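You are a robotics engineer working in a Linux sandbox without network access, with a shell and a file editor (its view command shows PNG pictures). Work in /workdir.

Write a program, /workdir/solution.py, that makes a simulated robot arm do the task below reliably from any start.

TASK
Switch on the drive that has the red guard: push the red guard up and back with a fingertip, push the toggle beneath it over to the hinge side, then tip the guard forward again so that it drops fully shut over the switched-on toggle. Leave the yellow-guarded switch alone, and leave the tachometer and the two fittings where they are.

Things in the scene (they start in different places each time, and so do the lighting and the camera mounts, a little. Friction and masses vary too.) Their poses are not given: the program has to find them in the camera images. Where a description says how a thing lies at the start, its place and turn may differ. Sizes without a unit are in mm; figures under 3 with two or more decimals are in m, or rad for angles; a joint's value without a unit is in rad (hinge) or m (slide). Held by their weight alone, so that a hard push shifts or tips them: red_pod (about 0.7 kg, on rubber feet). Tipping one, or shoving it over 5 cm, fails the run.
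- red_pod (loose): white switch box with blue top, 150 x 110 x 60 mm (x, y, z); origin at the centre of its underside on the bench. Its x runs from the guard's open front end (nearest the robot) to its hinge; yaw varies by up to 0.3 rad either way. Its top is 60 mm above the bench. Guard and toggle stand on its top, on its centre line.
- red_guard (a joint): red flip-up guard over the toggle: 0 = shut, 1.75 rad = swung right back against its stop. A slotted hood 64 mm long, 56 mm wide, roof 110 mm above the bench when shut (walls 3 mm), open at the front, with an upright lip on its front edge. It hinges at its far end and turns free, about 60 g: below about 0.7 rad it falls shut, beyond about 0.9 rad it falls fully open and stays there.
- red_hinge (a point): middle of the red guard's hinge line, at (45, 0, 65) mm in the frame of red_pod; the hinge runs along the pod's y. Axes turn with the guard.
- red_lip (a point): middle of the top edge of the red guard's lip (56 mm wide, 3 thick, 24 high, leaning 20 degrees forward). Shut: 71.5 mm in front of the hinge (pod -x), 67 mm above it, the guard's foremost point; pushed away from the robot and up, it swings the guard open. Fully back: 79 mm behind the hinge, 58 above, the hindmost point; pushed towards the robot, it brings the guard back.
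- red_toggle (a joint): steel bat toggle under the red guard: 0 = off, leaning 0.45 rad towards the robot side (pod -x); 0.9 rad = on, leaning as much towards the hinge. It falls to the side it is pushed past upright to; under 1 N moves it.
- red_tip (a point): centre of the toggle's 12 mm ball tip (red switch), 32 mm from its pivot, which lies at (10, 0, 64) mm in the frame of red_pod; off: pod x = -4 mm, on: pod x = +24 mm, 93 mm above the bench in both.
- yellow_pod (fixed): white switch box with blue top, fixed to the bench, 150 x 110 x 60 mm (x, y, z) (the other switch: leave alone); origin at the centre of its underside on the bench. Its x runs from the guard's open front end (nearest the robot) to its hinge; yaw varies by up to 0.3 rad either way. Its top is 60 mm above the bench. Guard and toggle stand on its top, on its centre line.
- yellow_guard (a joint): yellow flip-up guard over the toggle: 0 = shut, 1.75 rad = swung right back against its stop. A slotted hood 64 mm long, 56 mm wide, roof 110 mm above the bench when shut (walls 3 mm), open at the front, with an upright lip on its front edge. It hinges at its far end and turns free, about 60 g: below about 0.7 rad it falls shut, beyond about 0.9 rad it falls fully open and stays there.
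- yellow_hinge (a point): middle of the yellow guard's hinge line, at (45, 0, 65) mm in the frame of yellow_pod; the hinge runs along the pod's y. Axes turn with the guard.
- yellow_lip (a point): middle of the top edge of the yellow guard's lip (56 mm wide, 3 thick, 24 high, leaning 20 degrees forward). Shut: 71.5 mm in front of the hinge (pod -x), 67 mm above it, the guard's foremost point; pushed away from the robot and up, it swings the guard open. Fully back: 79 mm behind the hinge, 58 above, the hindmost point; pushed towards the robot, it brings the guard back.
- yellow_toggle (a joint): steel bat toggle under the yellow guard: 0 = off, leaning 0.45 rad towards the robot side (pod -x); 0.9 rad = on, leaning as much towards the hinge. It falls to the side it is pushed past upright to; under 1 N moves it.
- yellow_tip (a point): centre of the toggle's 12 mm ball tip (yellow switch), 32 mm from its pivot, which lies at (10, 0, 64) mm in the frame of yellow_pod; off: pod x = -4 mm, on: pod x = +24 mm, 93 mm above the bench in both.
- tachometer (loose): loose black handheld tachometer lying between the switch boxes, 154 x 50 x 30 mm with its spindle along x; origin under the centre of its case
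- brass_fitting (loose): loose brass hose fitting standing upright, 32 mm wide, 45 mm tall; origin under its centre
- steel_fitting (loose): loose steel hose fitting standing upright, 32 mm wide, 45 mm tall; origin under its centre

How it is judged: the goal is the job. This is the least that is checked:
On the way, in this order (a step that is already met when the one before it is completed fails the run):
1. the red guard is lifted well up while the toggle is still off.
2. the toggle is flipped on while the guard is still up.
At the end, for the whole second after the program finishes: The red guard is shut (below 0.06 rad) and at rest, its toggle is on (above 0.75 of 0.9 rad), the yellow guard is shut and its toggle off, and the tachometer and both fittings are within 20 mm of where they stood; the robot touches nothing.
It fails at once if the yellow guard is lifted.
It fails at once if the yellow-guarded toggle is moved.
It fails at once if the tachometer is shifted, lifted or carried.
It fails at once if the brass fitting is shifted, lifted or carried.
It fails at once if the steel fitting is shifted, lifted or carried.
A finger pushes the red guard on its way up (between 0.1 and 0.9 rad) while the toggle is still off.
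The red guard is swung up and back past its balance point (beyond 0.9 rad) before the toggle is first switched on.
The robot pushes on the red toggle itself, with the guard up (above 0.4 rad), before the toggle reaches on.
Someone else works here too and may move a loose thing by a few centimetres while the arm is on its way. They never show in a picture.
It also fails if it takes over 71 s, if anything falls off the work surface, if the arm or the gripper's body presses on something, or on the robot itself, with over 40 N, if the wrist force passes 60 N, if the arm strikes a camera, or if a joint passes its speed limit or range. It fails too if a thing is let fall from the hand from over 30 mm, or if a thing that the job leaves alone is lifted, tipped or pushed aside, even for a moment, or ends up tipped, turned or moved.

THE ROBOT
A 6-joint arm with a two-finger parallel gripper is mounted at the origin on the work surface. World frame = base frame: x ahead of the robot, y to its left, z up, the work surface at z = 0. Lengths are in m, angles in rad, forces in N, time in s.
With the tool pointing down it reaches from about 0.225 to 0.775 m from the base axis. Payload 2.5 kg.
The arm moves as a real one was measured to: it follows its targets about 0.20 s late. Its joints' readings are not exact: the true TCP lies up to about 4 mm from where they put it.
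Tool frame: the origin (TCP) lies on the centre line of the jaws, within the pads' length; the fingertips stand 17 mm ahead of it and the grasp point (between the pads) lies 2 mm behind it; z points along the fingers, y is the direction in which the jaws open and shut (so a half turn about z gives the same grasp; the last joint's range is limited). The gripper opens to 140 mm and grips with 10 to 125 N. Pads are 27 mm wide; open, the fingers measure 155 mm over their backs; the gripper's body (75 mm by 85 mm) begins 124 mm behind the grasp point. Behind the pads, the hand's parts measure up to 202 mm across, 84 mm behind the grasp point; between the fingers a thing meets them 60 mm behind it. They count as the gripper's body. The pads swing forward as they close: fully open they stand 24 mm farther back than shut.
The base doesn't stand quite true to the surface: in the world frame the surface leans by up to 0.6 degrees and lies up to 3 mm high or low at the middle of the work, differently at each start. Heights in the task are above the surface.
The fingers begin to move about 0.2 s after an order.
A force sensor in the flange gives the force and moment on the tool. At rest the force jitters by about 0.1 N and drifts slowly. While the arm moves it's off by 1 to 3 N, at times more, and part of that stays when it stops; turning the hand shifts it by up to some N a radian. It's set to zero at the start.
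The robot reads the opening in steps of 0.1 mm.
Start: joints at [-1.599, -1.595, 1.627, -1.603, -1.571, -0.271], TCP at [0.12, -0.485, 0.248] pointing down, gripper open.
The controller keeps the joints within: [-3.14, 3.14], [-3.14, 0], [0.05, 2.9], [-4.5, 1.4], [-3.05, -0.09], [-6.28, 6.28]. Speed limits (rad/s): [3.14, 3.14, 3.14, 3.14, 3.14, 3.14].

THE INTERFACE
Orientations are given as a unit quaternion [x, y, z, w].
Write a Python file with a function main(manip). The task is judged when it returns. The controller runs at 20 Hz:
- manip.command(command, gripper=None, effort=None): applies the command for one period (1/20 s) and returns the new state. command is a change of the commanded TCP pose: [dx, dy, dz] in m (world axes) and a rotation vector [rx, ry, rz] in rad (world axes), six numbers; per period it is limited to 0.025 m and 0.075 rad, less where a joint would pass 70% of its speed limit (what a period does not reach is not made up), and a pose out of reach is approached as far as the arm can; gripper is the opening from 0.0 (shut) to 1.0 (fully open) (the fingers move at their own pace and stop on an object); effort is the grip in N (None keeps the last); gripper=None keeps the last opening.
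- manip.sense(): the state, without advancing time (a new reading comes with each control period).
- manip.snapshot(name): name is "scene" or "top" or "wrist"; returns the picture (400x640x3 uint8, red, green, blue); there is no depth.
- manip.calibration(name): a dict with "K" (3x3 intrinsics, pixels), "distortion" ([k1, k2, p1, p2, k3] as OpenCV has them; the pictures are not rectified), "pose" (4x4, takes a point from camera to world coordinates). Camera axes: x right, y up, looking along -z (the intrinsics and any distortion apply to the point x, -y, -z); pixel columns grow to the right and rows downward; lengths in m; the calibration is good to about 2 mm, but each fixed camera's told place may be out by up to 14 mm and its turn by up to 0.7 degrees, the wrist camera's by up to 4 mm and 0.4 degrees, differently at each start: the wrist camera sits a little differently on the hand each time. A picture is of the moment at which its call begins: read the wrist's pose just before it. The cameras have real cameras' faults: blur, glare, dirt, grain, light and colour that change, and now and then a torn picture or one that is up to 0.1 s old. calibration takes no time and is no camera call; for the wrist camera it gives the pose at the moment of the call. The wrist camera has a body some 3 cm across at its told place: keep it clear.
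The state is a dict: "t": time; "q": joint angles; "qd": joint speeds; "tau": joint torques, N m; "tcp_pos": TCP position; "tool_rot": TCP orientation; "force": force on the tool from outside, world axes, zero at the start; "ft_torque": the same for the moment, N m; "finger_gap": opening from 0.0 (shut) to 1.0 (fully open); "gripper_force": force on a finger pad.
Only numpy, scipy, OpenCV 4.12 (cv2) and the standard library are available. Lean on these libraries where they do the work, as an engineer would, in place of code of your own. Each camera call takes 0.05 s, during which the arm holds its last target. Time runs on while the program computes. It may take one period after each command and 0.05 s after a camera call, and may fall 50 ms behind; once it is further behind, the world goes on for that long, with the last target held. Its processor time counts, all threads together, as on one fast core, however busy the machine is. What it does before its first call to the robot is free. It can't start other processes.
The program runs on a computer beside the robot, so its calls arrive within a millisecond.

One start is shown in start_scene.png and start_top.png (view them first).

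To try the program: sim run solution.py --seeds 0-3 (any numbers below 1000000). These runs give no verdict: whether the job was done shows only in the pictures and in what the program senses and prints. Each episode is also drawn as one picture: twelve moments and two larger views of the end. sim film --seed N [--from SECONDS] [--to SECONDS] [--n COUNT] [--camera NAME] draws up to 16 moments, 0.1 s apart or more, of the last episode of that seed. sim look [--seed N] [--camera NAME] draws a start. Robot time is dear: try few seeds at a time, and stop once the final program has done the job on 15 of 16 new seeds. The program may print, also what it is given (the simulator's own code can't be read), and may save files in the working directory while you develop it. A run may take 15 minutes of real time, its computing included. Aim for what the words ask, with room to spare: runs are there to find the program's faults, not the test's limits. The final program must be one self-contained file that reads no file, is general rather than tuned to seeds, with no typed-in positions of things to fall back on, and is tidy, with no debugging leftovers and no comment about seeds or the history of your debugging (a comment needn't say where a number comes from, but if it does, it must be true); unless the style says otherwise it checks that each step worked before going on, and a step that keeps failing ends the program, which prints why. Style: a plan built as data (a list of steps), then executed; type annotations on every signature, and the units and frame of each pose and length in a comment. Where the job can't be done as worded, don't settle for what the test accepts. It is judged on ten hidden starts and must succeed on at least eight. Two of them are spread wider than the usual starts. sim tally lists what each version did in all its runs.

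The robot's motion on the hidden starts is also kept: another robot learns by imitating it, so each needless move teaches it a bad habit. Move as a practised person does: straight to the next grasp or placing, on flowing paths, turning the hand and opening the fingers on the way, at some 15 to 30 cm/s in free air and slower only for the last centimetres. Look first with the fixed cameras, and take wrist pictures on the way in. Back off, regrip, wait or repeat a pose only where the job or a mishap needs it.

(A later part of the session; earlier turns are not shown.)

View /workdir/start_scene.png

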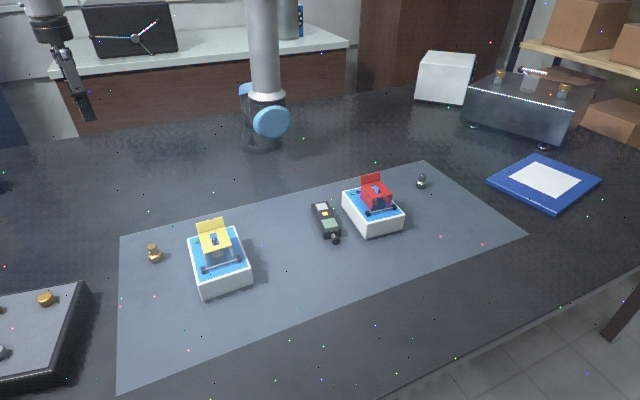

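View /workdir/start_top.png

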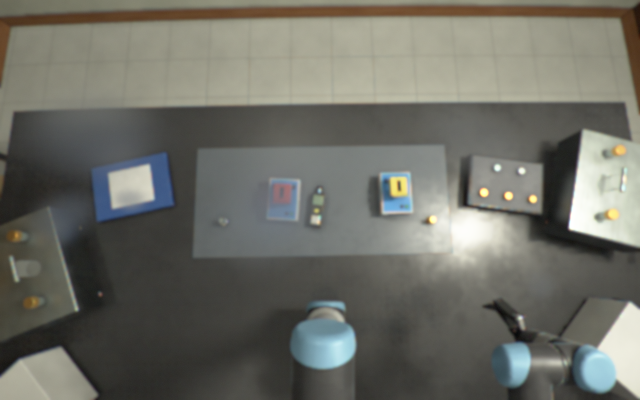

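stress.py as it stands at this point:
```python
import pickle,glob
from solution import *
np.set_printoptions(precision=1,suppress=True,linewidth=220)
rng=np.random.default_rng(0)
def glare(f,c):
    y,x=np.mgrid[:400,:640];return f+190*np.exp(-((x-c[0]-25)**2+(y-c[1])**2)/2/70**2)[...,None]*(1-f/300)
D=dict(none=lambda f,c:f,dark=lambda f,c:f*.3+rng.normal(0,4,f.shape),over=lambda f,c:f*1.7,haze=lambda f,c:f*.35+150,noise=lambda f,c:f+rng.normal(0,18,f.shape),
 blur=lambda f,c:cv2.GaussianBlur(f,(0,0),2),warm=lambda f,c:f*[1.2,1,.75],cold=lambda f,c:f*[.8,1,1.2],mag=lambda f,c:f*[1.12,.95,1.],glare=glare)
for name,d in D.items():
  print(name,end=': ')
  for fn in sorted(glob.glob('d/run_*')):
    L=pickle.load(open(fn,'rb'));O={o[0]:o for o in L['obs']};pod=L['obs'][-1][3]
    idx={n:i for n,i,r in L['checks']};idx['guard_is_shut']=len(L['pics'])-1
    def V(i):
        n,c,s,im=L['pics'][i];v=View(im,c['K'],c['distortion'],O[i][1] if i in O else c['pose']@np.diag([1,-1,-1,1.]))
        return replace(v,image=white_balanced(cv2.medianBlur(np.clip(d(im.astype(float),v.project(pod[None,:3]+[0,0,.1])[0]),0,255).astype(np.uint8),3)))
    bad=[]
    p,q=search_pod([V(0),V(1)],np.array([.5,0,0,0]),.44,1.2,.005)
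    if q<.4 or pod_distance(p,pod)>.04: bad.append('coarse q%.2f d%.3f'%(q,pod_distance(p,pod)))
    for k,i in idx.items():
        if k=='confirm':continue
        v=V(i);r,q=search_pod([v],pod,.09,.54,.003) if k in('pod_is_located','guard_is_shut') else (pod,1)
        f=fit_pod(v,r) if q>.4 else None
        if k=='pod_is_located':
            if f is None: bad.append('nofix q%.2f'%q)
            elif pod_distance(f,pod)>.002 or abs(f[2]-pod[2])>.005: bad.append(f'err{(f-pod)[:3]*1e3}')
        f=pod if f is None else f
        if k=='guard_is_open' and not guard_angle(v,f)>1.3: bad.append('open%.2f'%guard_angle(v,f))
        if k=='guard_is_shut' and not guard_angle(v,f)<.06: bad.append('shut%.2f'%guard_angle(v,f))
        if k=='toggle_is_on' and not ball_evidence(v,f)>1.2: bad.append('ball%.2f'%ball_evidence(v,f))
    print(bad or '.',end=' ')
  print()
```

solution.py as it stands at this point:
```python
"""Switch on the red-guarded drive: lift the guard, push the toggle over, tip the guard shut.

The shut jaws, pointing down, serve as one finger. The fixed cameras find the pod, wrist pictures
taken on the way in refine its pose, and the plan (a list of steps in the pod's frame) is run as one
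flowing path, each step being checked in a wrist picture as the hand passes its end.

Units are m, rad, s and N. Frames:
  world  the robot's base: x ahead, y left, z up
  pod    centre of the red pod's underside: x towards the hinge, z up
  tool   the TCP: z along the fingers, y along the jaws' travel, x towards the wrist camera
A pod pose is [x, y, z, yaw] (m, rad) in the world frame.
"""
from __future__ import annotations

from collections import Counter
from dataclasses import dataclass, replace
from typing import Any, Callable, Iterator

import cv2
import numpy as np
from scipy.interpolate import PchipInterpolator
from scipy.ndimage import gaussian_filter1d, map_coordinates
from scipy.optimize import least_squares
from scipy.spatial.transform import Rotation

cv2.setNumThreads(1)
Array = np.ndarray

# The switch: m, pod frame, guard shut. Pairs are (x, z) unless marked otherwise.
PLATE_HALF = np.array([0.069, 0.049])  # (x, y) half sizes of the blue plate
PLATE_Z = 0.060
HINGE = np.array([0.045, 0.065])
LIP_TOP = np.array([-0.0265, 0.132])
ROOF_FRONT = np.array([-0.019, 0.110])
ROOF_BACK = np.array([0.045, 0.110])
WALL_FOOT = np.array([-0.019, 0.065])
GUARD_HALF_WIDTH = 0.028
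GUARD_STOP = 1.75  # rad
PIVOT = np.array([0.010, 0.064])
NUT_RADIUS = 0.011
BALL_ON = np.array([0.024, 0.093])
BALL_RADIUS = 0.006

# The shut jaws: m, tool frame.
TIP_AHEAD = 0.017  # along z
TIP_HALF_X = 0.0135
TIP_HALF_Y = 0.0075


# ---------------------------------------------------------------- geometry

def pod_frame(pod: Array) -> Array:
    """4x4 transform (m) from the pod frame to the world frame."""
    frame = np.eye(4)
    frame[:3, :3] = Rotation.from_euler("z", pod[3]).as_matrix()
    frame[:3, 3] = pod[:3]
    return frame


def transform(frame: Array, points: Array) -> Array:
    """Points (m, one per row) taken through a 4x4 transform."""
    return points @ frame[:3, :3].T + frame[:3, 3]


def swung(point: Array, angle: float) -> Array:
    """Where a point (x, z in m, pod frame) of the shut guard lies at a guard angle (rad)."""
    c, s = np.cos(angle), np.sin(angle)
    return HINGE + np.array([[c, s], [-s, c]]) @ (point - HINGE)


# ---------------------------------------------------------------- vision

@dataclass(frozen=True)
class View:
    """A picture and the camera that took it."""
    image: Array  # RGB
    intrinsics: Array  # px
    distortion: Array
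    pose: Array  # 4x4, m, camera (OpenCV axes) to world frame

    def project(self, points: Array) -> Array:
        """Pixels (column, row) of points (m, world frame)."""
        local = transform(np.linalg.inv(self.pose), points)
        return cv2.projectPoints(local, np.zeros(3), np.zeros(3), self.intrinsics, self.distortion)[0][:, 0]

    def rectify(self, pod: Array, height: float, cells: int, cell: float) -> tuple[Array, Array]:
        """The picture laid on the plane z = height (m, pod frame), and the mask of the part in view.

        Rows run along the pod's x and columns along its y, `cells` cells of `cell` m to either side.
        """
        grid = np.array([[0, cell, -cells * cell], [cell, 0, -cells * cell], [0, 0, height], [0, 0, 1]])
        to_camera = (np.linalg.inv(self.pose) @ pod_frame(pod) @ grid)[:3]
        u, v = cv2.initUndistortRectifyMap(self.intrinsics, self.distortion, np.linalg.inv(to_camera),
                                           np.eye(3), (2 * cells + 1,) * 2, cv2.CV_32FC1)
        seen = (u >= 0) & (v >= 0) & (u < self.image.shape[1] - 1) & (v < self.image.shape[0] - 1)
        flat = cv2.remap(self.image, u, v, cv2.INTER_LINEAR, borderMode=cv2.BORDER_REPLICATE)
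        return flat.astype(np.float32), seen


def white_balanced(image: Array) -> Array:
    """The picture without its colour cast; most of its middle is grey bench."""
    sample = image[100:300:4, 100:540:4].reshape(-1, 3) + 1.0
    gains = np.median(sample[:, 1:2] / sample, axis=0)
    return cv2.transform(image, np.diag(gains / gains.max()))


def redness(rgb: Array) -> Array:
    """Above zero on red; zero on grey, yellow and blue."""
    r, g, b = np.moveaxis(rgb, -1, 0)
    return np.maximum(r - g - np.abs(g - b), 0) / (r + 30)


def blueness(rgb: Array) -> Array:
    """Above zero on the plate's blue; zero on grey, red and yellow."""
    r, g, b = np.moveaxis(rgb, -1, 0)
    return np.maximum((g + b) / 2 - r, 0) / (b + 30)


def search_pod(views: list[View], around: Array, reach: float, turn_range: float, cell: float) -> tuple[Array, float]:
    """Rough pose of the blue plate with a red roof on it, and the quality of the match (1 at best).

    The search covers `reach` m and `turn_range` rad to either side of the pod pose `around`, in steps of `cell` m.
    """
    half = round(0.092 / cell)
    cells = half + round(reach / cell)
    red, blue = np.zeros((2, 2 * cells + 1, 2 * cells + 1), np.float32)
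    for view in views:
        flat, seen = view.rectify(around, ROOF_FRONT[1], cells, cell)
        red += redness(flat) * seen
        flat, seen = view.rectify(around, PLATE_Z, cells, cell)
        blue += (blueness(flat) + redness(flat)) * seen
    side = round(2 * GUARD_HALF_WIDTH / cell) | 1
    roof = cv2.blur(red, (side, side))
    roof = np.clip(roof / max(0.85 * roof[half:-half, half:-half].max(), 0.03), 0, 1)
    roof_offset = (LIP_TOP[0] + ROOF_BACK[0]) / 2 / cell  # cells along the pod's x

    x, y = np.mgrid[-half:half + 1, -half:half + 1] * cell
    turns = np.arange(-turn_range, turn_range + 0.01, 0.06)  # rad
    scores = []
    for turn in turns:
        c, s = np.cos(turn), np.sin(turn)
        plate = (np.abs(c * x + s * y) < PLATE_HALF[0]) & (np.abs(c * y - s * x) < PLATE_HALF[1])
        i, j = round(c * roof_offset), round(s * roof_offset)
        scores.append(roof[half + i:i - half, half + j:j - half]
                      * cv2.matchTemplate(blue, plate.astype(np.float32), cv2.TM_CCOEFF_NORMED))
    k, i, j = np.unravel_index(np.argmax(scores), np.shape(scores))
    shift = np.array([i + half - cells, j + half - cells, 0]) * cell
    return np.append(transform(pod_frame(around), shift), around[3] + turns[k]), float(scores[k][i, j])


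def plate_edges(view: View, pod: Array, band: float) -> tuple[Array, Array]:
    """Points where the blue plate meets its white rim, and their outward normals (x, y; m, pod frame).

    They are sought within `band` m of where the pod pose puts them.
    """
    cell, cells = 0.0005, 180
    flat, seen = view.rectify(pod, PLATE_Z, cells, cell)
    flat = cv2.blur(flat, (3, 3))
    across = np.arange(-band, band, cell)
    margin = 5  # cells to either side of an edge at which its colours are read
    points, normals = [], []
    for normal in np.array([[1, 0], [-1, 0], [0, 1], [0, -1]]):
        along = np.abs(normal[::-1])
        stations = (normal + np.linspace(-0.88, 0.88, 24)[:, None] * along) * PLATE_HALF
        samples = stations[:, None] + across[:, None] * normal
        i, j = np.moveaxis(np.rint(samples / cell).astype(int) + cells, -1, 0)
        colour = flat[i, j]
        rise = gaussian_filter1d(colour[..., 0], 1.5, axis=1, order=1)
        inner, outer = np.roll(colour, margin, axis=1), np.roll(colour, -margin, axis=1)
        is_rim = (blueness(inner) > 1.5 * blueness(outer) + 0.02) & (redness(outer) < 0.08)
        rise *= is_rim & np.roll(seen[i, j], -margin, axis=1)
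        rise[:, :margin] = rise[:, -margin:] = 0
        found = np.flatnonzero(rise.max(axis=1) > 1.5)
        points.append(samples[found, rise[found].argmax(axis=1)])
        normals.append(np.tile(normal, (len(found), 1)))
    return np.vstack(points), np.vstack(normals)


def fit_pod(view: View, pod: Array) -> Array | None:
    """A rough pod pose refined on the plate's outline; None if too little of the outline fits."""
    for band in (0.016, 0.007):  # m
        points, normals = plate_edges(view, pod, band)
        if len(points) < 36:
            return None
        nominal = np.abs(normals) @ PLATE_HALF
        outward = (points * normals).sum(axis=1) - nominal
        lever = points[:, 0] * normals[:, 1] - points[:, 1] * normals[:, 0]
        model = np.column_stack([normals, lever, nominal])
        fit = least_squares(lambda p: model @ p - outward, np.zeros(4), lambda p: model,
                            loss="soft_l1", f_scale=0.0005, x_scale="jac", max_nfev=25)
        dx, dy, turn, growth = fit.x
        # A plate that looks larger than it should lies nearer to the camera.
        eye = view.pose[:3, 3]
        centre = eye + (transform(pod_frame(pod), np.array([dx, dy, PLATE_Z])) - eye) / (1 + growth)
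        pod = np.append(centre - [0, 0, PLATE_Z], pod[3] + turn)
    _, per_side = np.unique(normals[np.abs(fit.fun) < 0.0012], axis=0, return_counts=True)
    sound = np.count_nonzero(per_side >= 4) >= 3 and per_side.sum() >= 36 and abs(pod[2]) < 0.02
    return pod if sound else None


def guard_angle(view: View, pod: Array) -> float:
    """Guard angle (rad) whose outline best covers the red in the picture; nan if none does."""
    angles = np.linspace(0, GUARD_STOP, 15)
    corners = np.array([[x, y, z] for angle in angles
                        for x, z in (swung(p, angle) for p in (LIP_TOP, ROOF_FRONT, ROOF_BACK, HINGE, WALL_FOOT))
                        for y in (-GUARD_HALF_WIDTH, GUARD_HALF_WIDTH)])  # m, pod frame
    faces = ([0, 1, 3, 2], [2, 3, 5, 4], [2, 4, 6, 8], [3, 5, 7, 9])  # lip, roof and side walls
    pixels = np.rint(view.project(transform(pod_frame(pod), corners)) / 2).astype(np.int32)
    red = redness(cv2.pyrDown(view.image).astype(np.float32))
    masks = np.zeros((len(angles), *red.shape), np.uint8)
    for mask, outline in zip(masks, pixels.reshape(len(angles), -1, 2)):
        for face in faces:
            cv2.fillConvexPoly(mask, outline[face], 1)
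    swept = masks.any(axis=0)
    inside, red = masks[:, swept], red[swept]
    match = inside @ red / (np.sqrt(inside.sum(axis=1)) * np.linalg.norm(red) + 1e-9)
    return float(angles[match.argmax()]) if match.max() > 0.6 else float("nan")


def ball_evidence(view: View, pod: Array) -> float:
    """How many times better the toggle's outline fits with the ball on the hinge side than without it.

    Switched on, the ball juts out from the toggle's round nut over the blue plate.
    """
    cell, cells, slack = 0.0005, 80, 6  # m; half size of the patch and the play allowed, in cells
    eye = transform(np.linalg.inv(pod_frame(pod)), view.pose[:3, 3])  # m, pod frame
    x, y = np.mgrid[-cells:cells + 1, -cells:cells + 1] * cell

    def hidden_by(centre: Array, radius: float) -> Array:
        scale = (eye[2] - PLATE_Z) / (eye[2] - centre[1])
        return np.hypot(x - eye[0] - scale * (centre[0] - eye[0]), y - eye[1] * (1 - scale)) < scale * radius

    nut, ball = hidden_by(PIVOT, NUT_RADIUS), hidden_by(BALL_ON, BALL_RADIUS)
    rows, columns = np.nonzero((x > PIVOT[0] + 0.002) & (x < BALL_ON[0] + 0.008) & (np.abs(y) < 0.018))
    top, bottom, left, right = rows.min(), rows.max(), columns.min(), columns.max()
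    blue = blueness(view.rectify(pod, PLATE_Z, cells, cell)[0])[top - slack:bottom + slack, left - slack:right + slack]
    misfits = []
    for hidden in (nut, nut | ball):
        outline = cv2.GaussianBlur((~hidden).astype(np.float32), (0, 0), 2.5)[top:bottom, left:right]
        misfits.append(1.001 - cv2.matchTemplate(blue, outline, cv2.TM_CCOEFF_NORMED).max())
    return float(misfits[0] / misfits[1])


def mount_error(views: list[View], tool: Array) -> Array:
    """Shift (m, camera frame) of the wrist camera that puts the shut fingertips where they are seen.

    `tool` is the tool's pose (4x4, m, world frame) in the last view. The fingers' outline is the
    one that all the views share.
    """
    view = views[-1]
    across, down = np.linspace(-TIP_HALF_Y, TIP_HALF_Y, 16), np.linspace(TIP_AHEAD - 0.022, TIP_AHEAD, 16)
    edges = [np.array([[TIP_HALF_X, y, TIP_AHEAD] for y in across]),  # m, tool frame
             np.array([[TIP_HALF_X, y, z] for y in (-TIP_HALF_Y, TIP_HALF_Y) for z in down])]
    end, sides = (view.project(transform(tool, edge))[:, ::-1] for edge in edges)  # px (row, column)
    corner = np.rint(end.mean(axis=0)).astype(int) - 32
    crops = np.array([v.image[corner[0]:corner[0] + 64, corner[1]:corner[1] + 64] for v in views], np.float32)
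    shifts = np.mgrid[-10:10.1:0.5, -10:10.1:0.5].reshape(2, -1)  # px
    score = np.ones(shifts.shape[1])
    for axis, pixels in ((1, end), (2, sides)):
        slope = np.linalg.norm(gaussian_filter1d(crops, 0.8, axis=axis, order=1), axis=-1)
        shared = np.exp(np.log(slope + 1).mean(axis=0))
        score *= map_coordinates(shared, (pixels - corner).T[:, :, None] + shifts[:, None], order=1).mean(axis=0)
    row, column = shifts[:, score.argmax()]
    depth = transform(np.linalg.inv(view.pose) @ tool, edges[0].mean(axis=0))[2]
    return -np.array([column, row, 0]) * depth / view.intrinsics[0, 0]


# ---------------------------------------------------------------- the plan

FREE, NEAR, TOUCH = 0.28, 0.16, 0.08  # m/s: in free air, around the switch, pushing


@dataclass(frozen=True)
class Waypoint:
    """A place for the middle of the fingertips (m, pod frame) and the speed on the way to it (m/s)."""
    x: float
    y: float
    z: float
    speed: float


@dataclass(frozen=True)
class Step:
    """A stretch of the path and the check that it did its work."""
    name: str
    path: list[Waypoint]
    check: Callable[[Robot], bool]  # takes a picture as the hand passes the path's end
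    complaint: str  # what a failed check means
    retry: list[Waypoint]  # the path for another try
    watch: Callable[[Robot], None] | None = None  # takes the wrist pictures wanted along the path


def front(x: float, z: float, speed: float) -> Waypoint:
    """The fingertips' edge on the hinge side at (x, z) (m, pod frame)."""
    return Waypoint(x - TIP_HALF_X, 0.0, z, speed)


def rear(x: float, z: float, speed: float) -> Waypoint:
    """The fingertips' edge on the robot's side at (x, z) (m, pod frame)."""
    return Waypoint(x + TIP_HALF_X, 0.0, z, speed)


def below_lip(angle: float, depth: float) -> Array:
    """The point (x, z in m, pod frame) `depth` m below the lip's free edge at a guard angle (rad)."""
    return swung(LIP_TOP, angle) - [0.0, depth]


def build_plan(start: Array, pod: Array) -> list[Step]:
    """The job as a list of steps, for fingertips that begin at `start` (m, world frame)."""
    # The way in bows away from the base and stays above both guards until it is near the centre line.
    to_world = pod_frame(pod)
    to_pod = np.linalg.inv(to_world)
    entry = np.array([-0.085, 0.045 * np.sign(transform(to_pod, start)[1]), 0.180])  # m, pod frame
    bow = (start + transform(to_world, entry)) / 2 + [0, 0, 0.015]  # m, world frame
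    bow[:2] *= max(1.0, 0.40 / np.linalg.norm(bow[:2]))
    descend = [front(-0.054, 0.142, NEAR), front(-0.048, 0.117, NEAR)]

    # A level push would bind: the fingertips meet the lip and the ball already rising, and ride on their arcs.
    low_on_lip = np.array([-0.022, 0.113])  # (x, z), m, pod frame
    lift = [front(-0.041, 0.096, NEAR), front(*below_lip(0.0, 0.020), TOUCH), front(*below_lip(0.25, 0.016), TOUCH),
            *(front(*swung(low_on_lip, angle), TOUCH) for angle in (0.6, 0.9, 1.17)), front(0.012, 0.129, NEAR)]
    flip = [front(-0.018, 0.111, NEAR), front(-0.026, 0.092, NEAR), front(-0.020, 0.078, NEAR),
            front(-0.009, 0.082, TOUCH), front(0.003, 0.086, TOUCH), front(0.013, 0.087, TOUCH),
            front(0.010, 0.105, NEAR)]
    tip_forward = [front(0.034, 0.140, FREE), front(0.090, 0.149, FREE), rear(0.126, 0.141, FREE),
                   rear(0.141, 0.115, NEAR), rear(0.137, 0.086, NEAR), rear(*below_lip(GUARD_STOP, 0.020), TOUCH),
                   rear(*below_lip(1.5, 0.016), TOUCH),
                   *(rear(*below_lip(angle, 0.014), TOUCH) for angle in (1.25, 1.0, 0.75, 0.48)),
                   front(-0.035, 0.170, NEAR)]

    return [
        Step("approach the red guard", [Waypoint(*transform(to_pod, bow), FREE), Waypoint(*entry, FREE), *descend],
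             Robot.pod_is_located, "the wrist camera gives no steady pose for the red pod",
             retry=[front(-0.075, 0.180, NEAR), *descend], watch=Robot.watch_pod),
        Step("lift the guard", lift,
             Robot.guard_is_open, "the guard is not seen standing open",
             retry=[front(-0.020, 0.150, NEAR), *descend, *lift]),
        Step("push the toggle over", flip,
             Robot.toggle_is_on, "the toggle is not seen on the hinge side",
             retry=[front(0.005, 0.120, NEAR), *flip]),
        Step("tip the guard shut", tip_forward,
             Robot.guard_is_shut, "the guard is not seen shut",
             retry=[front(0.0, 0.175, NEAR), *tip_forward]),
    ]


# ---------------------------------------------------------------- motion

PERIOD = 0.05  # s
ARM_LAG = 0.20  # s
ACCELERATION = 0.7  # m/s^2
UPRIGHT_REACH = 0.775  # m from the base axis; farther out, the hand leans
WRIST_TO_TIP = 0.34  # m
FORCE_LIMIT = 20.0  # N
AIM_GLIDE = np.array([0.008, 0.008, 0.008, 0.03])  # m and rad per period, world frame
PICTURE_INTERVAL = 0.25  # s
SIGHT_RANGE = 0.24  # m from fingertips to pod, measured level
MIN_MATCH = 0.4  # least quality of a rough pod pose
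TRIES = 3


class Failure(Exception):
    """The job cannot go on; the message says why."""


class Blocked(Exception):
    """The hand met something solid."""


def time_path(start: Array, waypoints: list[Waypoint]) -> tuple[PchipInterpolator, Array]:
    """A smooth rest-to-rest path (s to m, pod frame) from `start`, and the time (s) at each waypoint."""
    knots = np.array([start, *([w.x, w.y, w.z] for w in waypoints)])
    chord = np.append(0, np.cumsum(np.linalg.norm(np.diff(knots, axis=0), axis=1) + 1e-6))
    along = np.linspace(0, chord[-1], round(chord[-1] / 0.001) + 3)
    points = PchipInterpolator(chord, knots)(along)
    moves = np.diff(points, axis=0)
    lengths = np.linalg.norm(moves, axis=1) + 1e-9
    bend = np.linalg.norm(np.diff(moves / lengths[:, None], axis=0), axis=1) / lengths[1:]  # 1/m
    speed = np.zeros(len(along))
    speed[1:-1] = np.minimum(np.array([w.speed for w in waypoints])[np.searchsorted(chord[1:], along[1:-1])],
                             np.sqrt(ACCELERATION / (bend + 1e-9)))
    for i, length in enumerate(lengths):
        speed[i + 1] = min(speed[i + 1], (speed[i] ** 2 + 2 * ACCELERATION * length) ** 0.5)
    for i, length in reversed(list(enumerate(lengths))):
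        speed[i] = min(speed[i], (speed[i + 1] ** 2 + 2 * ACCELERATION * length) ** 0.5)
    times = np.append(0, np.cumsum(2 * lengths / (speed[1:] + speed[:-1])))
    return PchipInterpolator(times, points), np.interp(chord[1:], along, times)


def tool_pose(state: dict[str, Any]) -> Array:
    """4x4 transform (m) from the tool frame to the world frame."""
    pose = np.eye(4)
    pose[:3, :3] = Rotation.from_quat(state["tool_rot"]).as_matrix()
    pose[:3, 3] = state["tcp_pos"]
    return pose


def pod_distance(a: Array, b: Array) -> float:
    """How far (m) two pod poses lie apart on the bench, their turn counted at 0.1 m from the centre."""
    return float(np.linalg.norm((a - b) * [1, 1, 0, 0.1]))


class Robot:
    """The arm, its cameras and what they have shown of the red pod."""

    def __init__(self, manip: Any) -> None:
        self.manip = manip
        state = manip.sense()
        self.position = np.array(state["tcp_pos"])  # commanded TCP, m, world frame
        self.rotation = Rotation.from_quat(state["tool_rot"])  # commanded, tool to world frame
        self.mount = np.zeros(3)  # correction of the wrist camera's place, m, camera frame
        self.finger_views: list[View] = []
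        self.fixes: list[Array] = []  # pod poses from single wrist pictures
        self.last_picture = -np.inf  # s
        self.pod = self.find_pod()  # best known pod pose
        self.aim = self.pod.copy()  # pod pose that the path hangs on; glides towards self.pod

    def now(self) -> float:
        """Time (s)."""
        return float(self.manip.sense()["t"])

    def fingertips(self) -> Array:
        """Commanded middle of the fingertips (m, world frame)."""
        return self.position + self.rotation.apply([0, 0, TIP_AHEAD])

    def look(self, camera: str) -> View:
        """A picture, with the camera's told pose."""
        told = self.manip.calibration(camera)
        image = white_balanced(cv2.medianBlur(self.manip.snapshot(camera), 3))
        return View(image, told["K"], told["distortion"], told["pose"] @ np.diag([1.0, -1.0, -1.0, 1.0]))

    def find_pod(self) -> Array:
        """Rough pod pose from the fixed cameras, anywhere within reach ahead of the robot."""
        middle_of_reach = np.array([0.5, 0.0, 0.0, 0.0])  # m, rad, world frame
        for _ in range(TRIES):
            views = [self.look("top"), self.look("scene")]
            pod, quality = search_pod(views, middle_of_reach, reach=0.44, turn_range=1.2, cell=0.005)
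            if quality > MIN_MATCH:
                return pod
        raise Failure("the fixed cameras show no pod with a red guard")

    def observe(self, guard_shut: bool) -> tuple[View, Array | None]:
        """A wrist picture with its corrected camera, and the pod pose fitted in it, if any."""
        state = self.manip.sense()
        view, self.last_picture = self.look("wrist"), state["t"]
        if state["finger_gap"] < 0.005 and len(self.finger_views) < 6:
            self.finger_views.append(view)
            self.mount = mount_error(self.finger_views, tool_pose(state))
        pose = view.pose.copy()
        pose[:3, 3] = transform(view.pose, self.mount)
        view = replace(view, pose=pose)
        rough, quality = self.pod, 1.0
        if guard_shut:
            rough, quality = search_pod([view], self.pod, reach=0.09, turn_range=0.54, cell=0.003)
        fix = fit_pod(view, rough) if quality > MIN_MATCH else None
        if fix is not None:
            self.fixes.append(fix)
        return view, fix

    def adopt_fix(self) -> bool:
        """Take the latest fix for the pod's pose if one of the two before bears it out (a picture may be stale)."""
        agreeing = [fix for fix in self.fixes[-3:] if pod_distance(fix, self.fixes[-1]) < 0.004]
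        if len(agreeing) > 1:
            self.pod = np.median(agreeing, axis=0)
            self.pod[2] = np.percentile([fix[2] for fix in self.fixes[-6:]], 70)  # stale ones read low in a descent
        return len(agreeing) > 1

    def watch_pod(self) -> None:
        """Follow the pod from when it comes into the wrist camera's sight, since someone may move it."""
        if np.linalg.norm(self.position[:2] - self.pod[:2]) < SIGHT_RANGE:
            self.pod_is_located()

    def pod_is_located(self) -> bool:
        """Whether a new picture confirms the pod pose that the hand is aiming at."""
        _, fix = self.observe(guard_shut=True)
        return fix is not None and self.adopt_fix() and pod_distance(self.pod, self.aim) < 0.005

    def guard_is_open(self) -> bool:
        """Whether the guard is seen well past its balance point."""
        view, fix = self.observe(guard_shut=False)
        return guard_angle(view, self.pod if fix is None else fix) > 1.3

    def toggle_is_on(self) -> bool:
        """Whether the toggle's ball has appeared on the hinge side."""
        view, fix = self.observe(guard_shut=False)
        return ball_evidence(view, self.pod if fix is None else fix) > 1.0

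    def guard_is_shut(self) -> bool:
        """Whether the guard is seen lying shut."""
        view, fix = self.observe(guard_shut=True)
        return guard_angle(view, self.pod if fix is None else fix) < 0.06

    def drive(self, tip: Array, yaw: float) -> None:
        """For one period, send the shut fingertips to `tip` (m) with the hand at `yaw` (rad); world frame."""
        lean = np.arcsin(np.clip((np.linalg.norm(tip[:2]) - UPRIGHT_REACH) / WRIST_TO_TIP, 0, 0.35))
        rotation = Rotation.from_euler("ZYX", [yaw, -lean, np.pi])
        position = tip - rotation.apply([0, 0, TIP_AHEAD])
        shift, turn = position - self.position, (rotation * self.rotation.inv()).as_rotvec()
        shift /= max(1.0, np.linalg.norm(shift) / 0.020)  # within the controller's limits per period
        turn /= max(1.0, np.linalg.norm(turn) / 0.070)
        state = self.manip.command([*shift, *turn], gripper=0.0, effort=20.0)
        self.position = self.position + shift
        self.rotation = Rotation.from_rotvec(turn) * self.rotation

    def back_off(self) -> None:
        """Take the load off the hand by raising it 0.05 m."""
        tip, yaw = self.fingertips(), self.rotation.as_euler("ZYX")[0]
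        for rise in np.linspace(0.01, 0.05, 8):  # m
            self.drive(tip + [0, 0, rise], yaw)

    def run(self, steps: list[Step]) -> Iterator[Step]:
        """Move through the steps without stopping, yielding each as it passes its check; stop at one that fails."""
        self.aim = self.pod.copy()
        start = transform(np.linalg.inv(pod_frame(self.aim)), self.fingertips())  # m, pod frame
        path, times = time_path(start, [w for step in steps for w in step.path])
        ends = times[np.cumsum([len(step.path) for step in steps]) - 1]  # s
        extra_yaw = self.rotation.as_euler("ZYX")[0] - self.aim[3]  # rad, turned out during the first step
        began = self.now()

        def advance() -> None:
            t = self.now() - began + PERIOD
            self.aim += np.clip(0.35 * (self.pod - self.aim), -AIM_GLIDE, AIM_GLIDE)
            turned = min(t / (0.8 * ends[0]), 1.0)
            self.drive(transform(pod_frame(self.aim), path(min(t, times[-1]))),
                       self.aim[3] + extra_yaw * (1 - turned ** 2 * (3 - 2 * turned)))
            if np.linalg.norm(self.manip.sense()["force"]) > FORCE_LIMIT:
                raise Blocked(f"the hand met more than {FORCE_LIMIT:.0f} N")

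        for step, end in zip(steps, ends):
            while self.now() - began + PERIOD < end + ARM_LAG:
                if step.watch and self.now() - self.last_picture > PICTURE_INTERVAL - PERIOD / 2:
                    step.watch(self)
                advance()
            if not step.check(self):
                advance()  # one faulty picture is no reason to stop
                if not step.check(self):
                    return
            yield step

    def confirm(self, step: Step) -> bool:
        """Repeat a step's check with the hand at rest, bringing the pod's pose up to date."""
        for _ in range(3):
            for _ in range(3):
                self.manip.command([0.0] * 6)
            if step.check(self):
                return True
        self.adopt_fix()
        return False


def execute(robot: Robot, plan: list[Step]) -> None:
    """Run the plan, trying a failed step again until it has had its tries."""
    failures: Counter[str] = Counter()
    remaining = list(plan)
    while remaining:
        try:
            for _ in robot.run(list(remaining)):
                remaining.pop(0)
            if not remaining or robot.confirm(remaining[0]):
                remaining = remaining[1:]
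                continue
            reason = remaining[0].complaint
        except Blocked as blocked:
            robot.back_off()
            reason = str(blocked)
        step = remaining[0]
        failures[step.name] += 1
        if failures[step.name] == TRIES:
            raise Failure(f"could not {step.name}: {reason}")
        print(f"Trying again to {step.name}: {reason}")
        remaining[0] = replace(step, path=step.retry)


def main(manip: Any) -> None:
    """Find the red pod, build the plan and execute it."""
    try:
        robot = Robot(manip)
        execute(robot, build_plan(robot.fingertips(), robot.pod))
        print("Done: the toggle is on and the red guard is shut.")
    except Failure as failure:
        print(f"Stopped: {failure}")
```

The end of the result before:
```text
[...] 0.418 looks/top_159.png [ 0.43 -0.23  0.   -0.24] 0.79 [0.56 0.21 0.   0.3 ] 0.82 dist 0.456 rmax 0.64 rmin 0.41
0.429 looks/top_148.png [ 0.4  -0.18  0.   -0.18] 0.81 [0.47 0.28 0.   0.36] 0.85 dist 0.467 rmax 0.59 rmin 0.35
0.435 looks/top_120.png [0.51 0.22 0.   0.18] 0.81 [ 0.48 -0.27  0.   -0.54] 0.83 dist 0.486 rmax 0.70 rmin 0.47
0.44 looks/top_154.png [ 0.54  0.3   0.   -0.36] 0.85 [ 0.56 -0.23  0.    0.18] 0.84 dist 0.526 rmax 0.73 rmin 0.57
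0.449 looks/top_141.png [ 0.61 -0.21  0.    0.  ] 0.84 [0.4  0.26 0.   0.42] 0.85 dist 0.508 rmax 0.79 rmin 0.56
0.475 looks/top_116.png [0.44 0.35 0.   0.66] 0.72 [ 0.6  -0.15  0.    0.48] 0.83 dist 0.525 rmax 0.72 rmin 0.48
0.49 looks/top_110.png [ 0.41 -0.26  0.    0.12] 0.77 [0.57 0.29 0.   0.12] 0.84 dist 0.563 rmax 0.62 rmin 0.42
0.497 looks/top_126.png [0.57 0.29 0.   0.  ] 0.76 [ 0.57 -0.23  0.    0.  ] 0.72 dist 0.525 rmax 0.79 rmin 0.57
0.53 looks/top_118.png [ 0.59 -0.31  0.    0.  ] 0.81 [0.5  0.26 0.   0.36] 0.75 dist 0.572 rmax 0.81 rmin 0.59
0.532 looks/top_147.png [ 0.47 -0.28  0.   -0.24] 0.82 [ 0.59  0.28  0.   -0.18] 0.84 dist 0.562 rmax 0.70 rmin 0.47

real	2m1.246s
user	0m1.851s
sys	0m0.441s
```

```bash
cd /workdir; cat > a4.py <<'E'
import pickle,glob
from solution import *
np.set_printoptions(precision=0,suppress=True,linewidth=220)
for fn in sorted(glob.glob('d/run_*')):
    L=pickle.load(open(fn,'rb'));pod=L['obs'][-1][3]
    V=[View(white_balanced(cv2.medianBlur(im,3)),c['K'],c['distortion'],c['pose']@np.diag([1,-1,-1,1.])) for n,c,s,im in L['pics'][:2]]
    print(fn[6:-4].ljust(14),*['%-22s q%.2f |'%(((r:=search_pod(v,np.array([.5,0,0,0]),.44,1.2,.005))[0]-pod)[[0,1,3]]*1e3,r[1]) for v in (V[:1],V[1:],V)])
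L=pickle.load(open('d/run_0.545_0.170.pkl','rb'))
cv2.imwrite('d/m.png',np.vstack([np.hstack([cv2.imread('looks/top_137.png'),cv2.imread('looks/scene_137.png')]),np.hstack([e[3][...,::-1] for e in L['pics'][:2]])]))
E
mv $(sim look --seed 137 --camera scene | awk '{print $2}') looks/scene_137.png; python3 a4.py
```

View /workdir/d/m.png

```text
0.430_-0.155   [  0.  -9. -22.]       q0.80 | [-40.   6. -82.]       q0.58 | [ 5. -4. 98.]          q0.78 |
0.480_0.245    [-1.  9. 22.]          q0.82 | [-51.  39. -98.]       q0.48 | [-1.  4. 22.]          q0.72 |
0.495_0.245    [  1.  -4. -19.]       q0.82 | [  -14.    16. -1159.] q0.60 | [  11.   -4. -139.]    q0.67 |
0.515_-0.075   [11. 13. -6.]          q0.83 | [ -59.    8. -126.]    q0.58 | [ 6.  8. -6.]          q0.80 |
0.545_0.155    [-6.  2. -9.]          q0.82 | [ -56.   42. -789.]    q0.52 | [-6.  2. 51.]          q0.79 |
0.545_0.170    [-14.   5.  39.]       q0.67 | [-49.  20.  99.]       q0.56 | [-49.  20. 159.]       q0.63 |
0.550_-0.030   [ 16.   3. -23.]       q0.77 | [ -59.   13. -143.]    q0.59 | [ -4.   8. -83.]       q0.76 |
0.570_-0.165   [-2.  1. 24.]          q0.79 | [-62.  21. -36.]       q0.62 | [-7.  6. 84.]          q0.76 |
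0.575_0.285    [-6.  1. 43.]          q0.80 | [  -66.    41. -1157.] q0.61 | [-16.   6.  43.]       q0.73 |
0.580_-0.265   [ -7.  19. -47.]       q0.83 | [ 3.  4. 13.]          q0.63 | [-2.  9. 13.]          q0.81 |
0.585_-0.100   [ -3.  -1. -42.]       q0.81 | [-48.   9.  78.]       q0.66 | [-3. -1. 18.]          q0.82 |
0.585_0.110    [ 2.  3. 21.]          q0.82 | [ -58.   38. -159.]    q0.41 | [ 7.  3. 21.]          q0.77 |
0.605_0.205    [9. 8. 4.]             q0.83 | [  -46.    28. -1256.] q0.63 | [  4.   8. -56.]       q0.78 |
0.635_-0.090   [-3. 19. 80.]          q0.84 | [  -33.     9. -1540.] q0.79 | [  -8.   14. -100.]    q0.79 |
```

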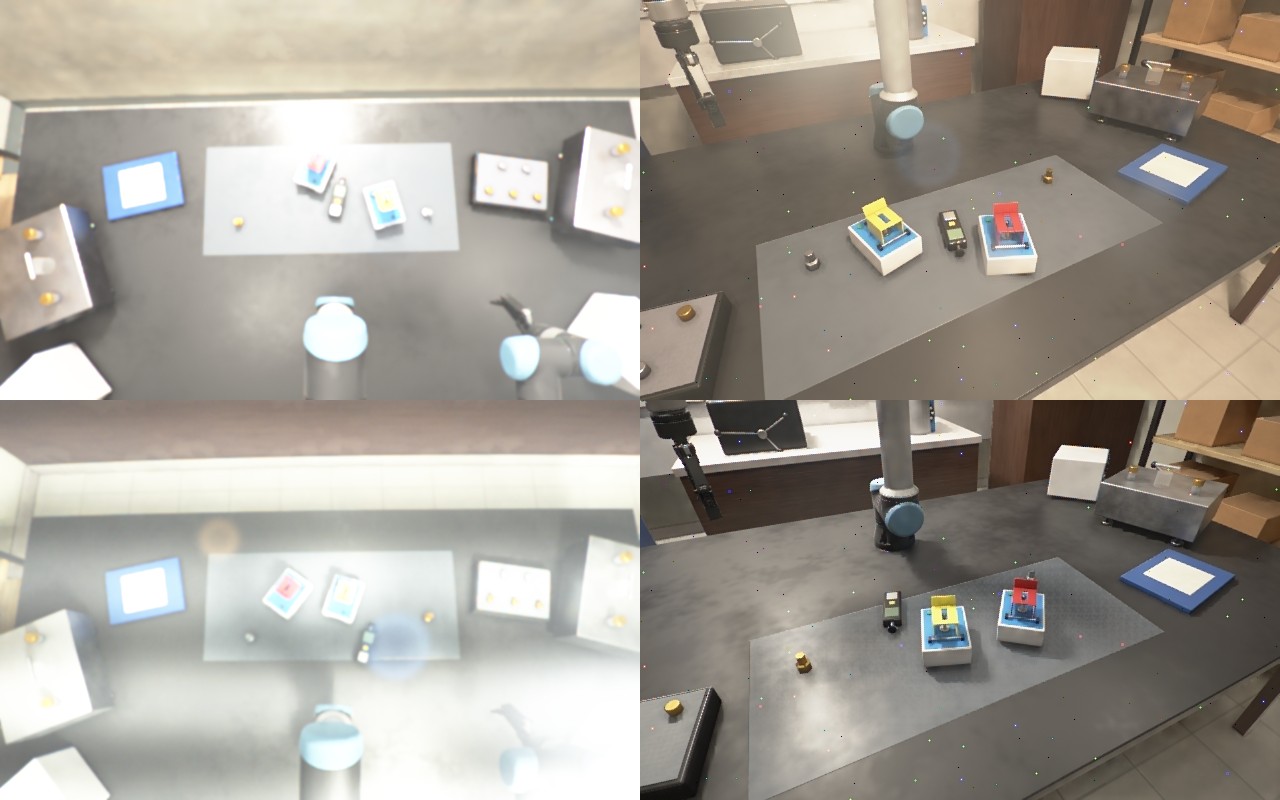

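```bash
cd /workdir; cat edh.py - > ed6.py <<'E'
between("def search_pod","def plate_edges",'''def search_pod(views: list[View], around: Array, reach: float, cell: float) -> Array | None:
    """Rough pose of the pod, a blue plate with a red roof on it; None if the views show no such thing.

    The search covers `reach` m to either side of `around` (x, y in m, world frame) in steps of `cell` m.
    """
    origin = np.array([*around, 0.0, 0.0])
    half = round(0.092 / cell)
    cells = half + round(reach / cell)
    reds, tops = [], []
    for view in views:
        flat, seen = view.rectify(origin, ROOF_FRONT[1], cells, cell)
        reds.append(redness(flat) * seen)
        flat, seen = view.rectify(origin, PLATE_Z, cells, cell)
        tops.append(np.maximum((blueness(flat) + 0.3 * redness(flat)) * seen, 0.8 * reds[-1]))
    side = round(2 * GUARD_HALF_WIDTH / cell) | 1
    roof = cv2.blur(sum(reds), (side, side))
    roof = np.clip(roof / max(0.85 * roof[half:-half, half:-half].max(), 0.04), 0, 1)
    roof_offset = (LIP_TOP[0] + ROOF_BACK[0]) / 2 / cell  # cells along the pod's x

    x, y = np.mgrid[-half:half + 1, -half:half + 1] * cell
    best, pod = 0.35, None  # the least match that counts
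    for yaw in np.linspace(-1.12, 1.12, 33):  # rad
        c, s = np.cos(yaw), np.sin(yaw)
        plate = np.float32((np.abs(c * x + s * y) < PLATE_HALF[0]) & (np.abs(c * y - s * x) < PLATE_HALF[1]))
        match = np.max([cv2.matchTemplate(top, plate, cv2.TM_CCOEFF_NORMED) for top in tops], axis=0)
        i, j = round(c * roof_offset), round(s * roof_offset)
        _, score, _, (column, row) = cv2.minMaxLoc(match * roof[half + i:i - half, half + j:j - half])
        if score > best:
            best, pod = score, origin + [(row + half - cells) * cell, (column + half - cells) * cell, 0.0, yaw]
    return pod


''')
between("        middle_of_reach =","        raise Failure(\"the fixed",'''        middle_of_reach = np.array([0.5, 0.0])  # (x, y), m, world frame
        for _ in range(TRIES):
            pod = search_pod([self.look("top"), self.look("scene")], middle_of_reach, reach=0.46, cell=0.006)
            if pod is not None:
                return pod
''')
between("        rough, quality = self.pod, 1.0","        if fix is not None:\n            self.fixes",'''        rough = search_pod([view], self.pod[:2], reach=0.10, cell=0.003) if guard_shut else self.pod
        fix = None if rough is None else fit_pod(view, rough)
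''')
rep("MIN_MATCH = 0.4  # least quality of a rough pod pose\n","")
open('solution.py','w').write(s)
E
python3 ed6.py; cat > a4.py <<'E'
import pickle,glob,time
from solution import *
np.set_printoptions(precision=0,suppress=True,linewidth=220)
for fn in sorted(glob.glob('d/run_*')):
    L=pickle.load(open(fn,'rb'));pod=L['obs'][-1][3]
    V=[View(white_balanced(cv2.medianBlur(im,3)),c['K'],c['distortion'],c['pose']@np.diag([1,-1,-1,1.])) for n,c,s,im in L['pics']]
    o=[]
    for v in (V[:1],V[1:2],V[:2]):
        t=time.time();r=search_pod(v,np.array([.5,0]),.46,.006);t=time.time()-t;o.append('%-22s|'%(None if r is None else (r-pod)[[0,1,3]]*1e3))
    w=[]
    for ob in L['obs'][:7]:
        v=replace(V[ob[0]],pose=ob[1]);t2=time.time();q=search_pod([v],r[:2],.1,.003);f=None if q is None else fit_pod(v,q);t2=time.time()-t2;w.append('-' if f is None else '%.0f'%(1e3*pod_distance(f,pod)))
    print(fn[6:-4].ljust(14),*o,'%.3f %.3f'%(t,t2),*w)
E
python3 a4.py
python3 - <<'E'
s=open('/workdir/stress.py').read()
s=s.replace("p,q=search_pod([V(0),V(1)],np.array([.5,0,0,0]),.44,1.2,.005)","p=search_pod([V(0),V(1)],np.array([.5,0]),.46,.006);q=float(p is not None);p=pod if p is None else p")
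s=s.replace("r,q=search_pod([v],pod,.09,.54,.003) if k in('pod_is_located','guard_is_shut') else (pod,1)","r=search_pod([v],pod[:2],.1,.003) if k in('pod_is_located','guard_is_shut') else pod;q=float(r is not None)")
open('/workdir/stress.py','w').write(s)
E
python3 stress.py
```

```text
0.430_-0.155   [  3. -11.  28.]      | [ 9. -5. 28.]         | [ 9. -5. 28.]         | 0.034 0.028 1 3 2 8 1 0 0
0.480_0.245    [ 1. 11. 12.]         | [ 1. -1. 12.]         | [ 1. -1. 12.]         | 0.033 0.026 2 2 2 2 1 1 0
0.495_0.245    [-1. -4. 11.]         | [  29.  -22. -269.]   | [-1. -4. 11.]         | 0.032 0.024 3 2 7 1 0 0 0
0.515_-0.075   [ 9. 11. -6.]         | [-9. -1. 64.]         | [-3. -1. 64.]         | 0.029 0.024 3 2 1 1 0 1 0
0.545_0.155    [-4.  2. 31.]         | [ -16.    8. -109.]   | [-4.  8. 31.]         | 0.027 0.024 5 3 3 7 1 1 1
0.545_0.170    [-16.   7.  79.]      | [-10.  -5.   9.]      | [-10.  -5.   9.]      | 0.028 0.026 2 2 1 1 0 0 3
0.550_-0.030   [ 18.   2. -93.]      | [-18.   2. 257.]      | [-6.  2. 47.]         | 0.029 0.028 3 3 2 1 4 0 0
0.570_-0.165   [ 0. -3.  4.]         | [-12.   9.   4.]      | [-6.  9.  4.]         | 0.031 0.026 - 4 3 3 2 2 2
0.575_0.285    [ -7.   3. -27.]      | [-19.   9. -97.]      | [-19.   9. -97.]      | 0.032 0.024 4 4 2 1 1 0 0
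0.580_-0.265   [-4. 16. -7.]         | [ 8. 10. -7.]         | [ 8.  4. -7.]         | 0.030 0.025 3 3 2 2 3 0 1
0.585_-0.100   [  2.  -3. -32.]      | [-4. -3. 38.]         | [  2.  -3. -32.]      | 0.030 0.024 1 1 1 1 0 0 0
0.585_0.110    [  1.   1. -69.]      | [ -53.   31. -279.]   | [  1.   1. -69.]      | 0.030 0.025 - 3 2 1 0 0 1
0.605_0.205    [ 13.   7. -56.]      | [  -5.    1. -126.]   | [  -5.    1. -126.]   | 0.031 0.024 2 1 1 0 0 0 0
0.635_-0.090   [-4. 19. 70.]         | [ -4.   1. -70.]      | [ -4.   1. -70.]      | 0.032 0.026 - - 1 0 0 0 0
none: . . . . . ['err[ 2.6 -1.1 -8.3]'] . . . . . . . . 
dark: . . . . . ['err[ 2.5 -1.2 -8.5]'] . . . . . . . . 
over: . ['nofix q1.00'] . . ['err[-0.6  0.8 -6.8]', 'ball1.03'] ['err[  2.9  -0.8 -12.8]'] ['coarse q1.00 d0.043'] . . . . ['err[ 1.5  0.2 -8.5]'] ['ball1.11'] ['err[-0.6  0.6 -5.1]'] 
haze: . . . . . ['err[ 2.6 -1.1 -8.3]'] . . . . . . . . 
noise: . . . . . ['err[ 2.6 -1.1 -8.5]'] . . . . . . . . 
blur: . . ['coarse q1.00 d0.054'] . . ['err[  2.5  -1.2 -10. ]'] . . . . . . . . 
warm: . . . . . ['err[ 2.6 -1.  -9.6]'] . . . . . . . . 
cold: . . . . . ['err[ 2.5 -1.1 -8.4]'] . . . . . . . . 
mag: . . . . . ['err[ 2.6 -1.1 -9. ]'] . . . . . . . . 
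glare: . . . . . ['err[ 2.6 -1.  -8.6]'] . . . . . . . .
```

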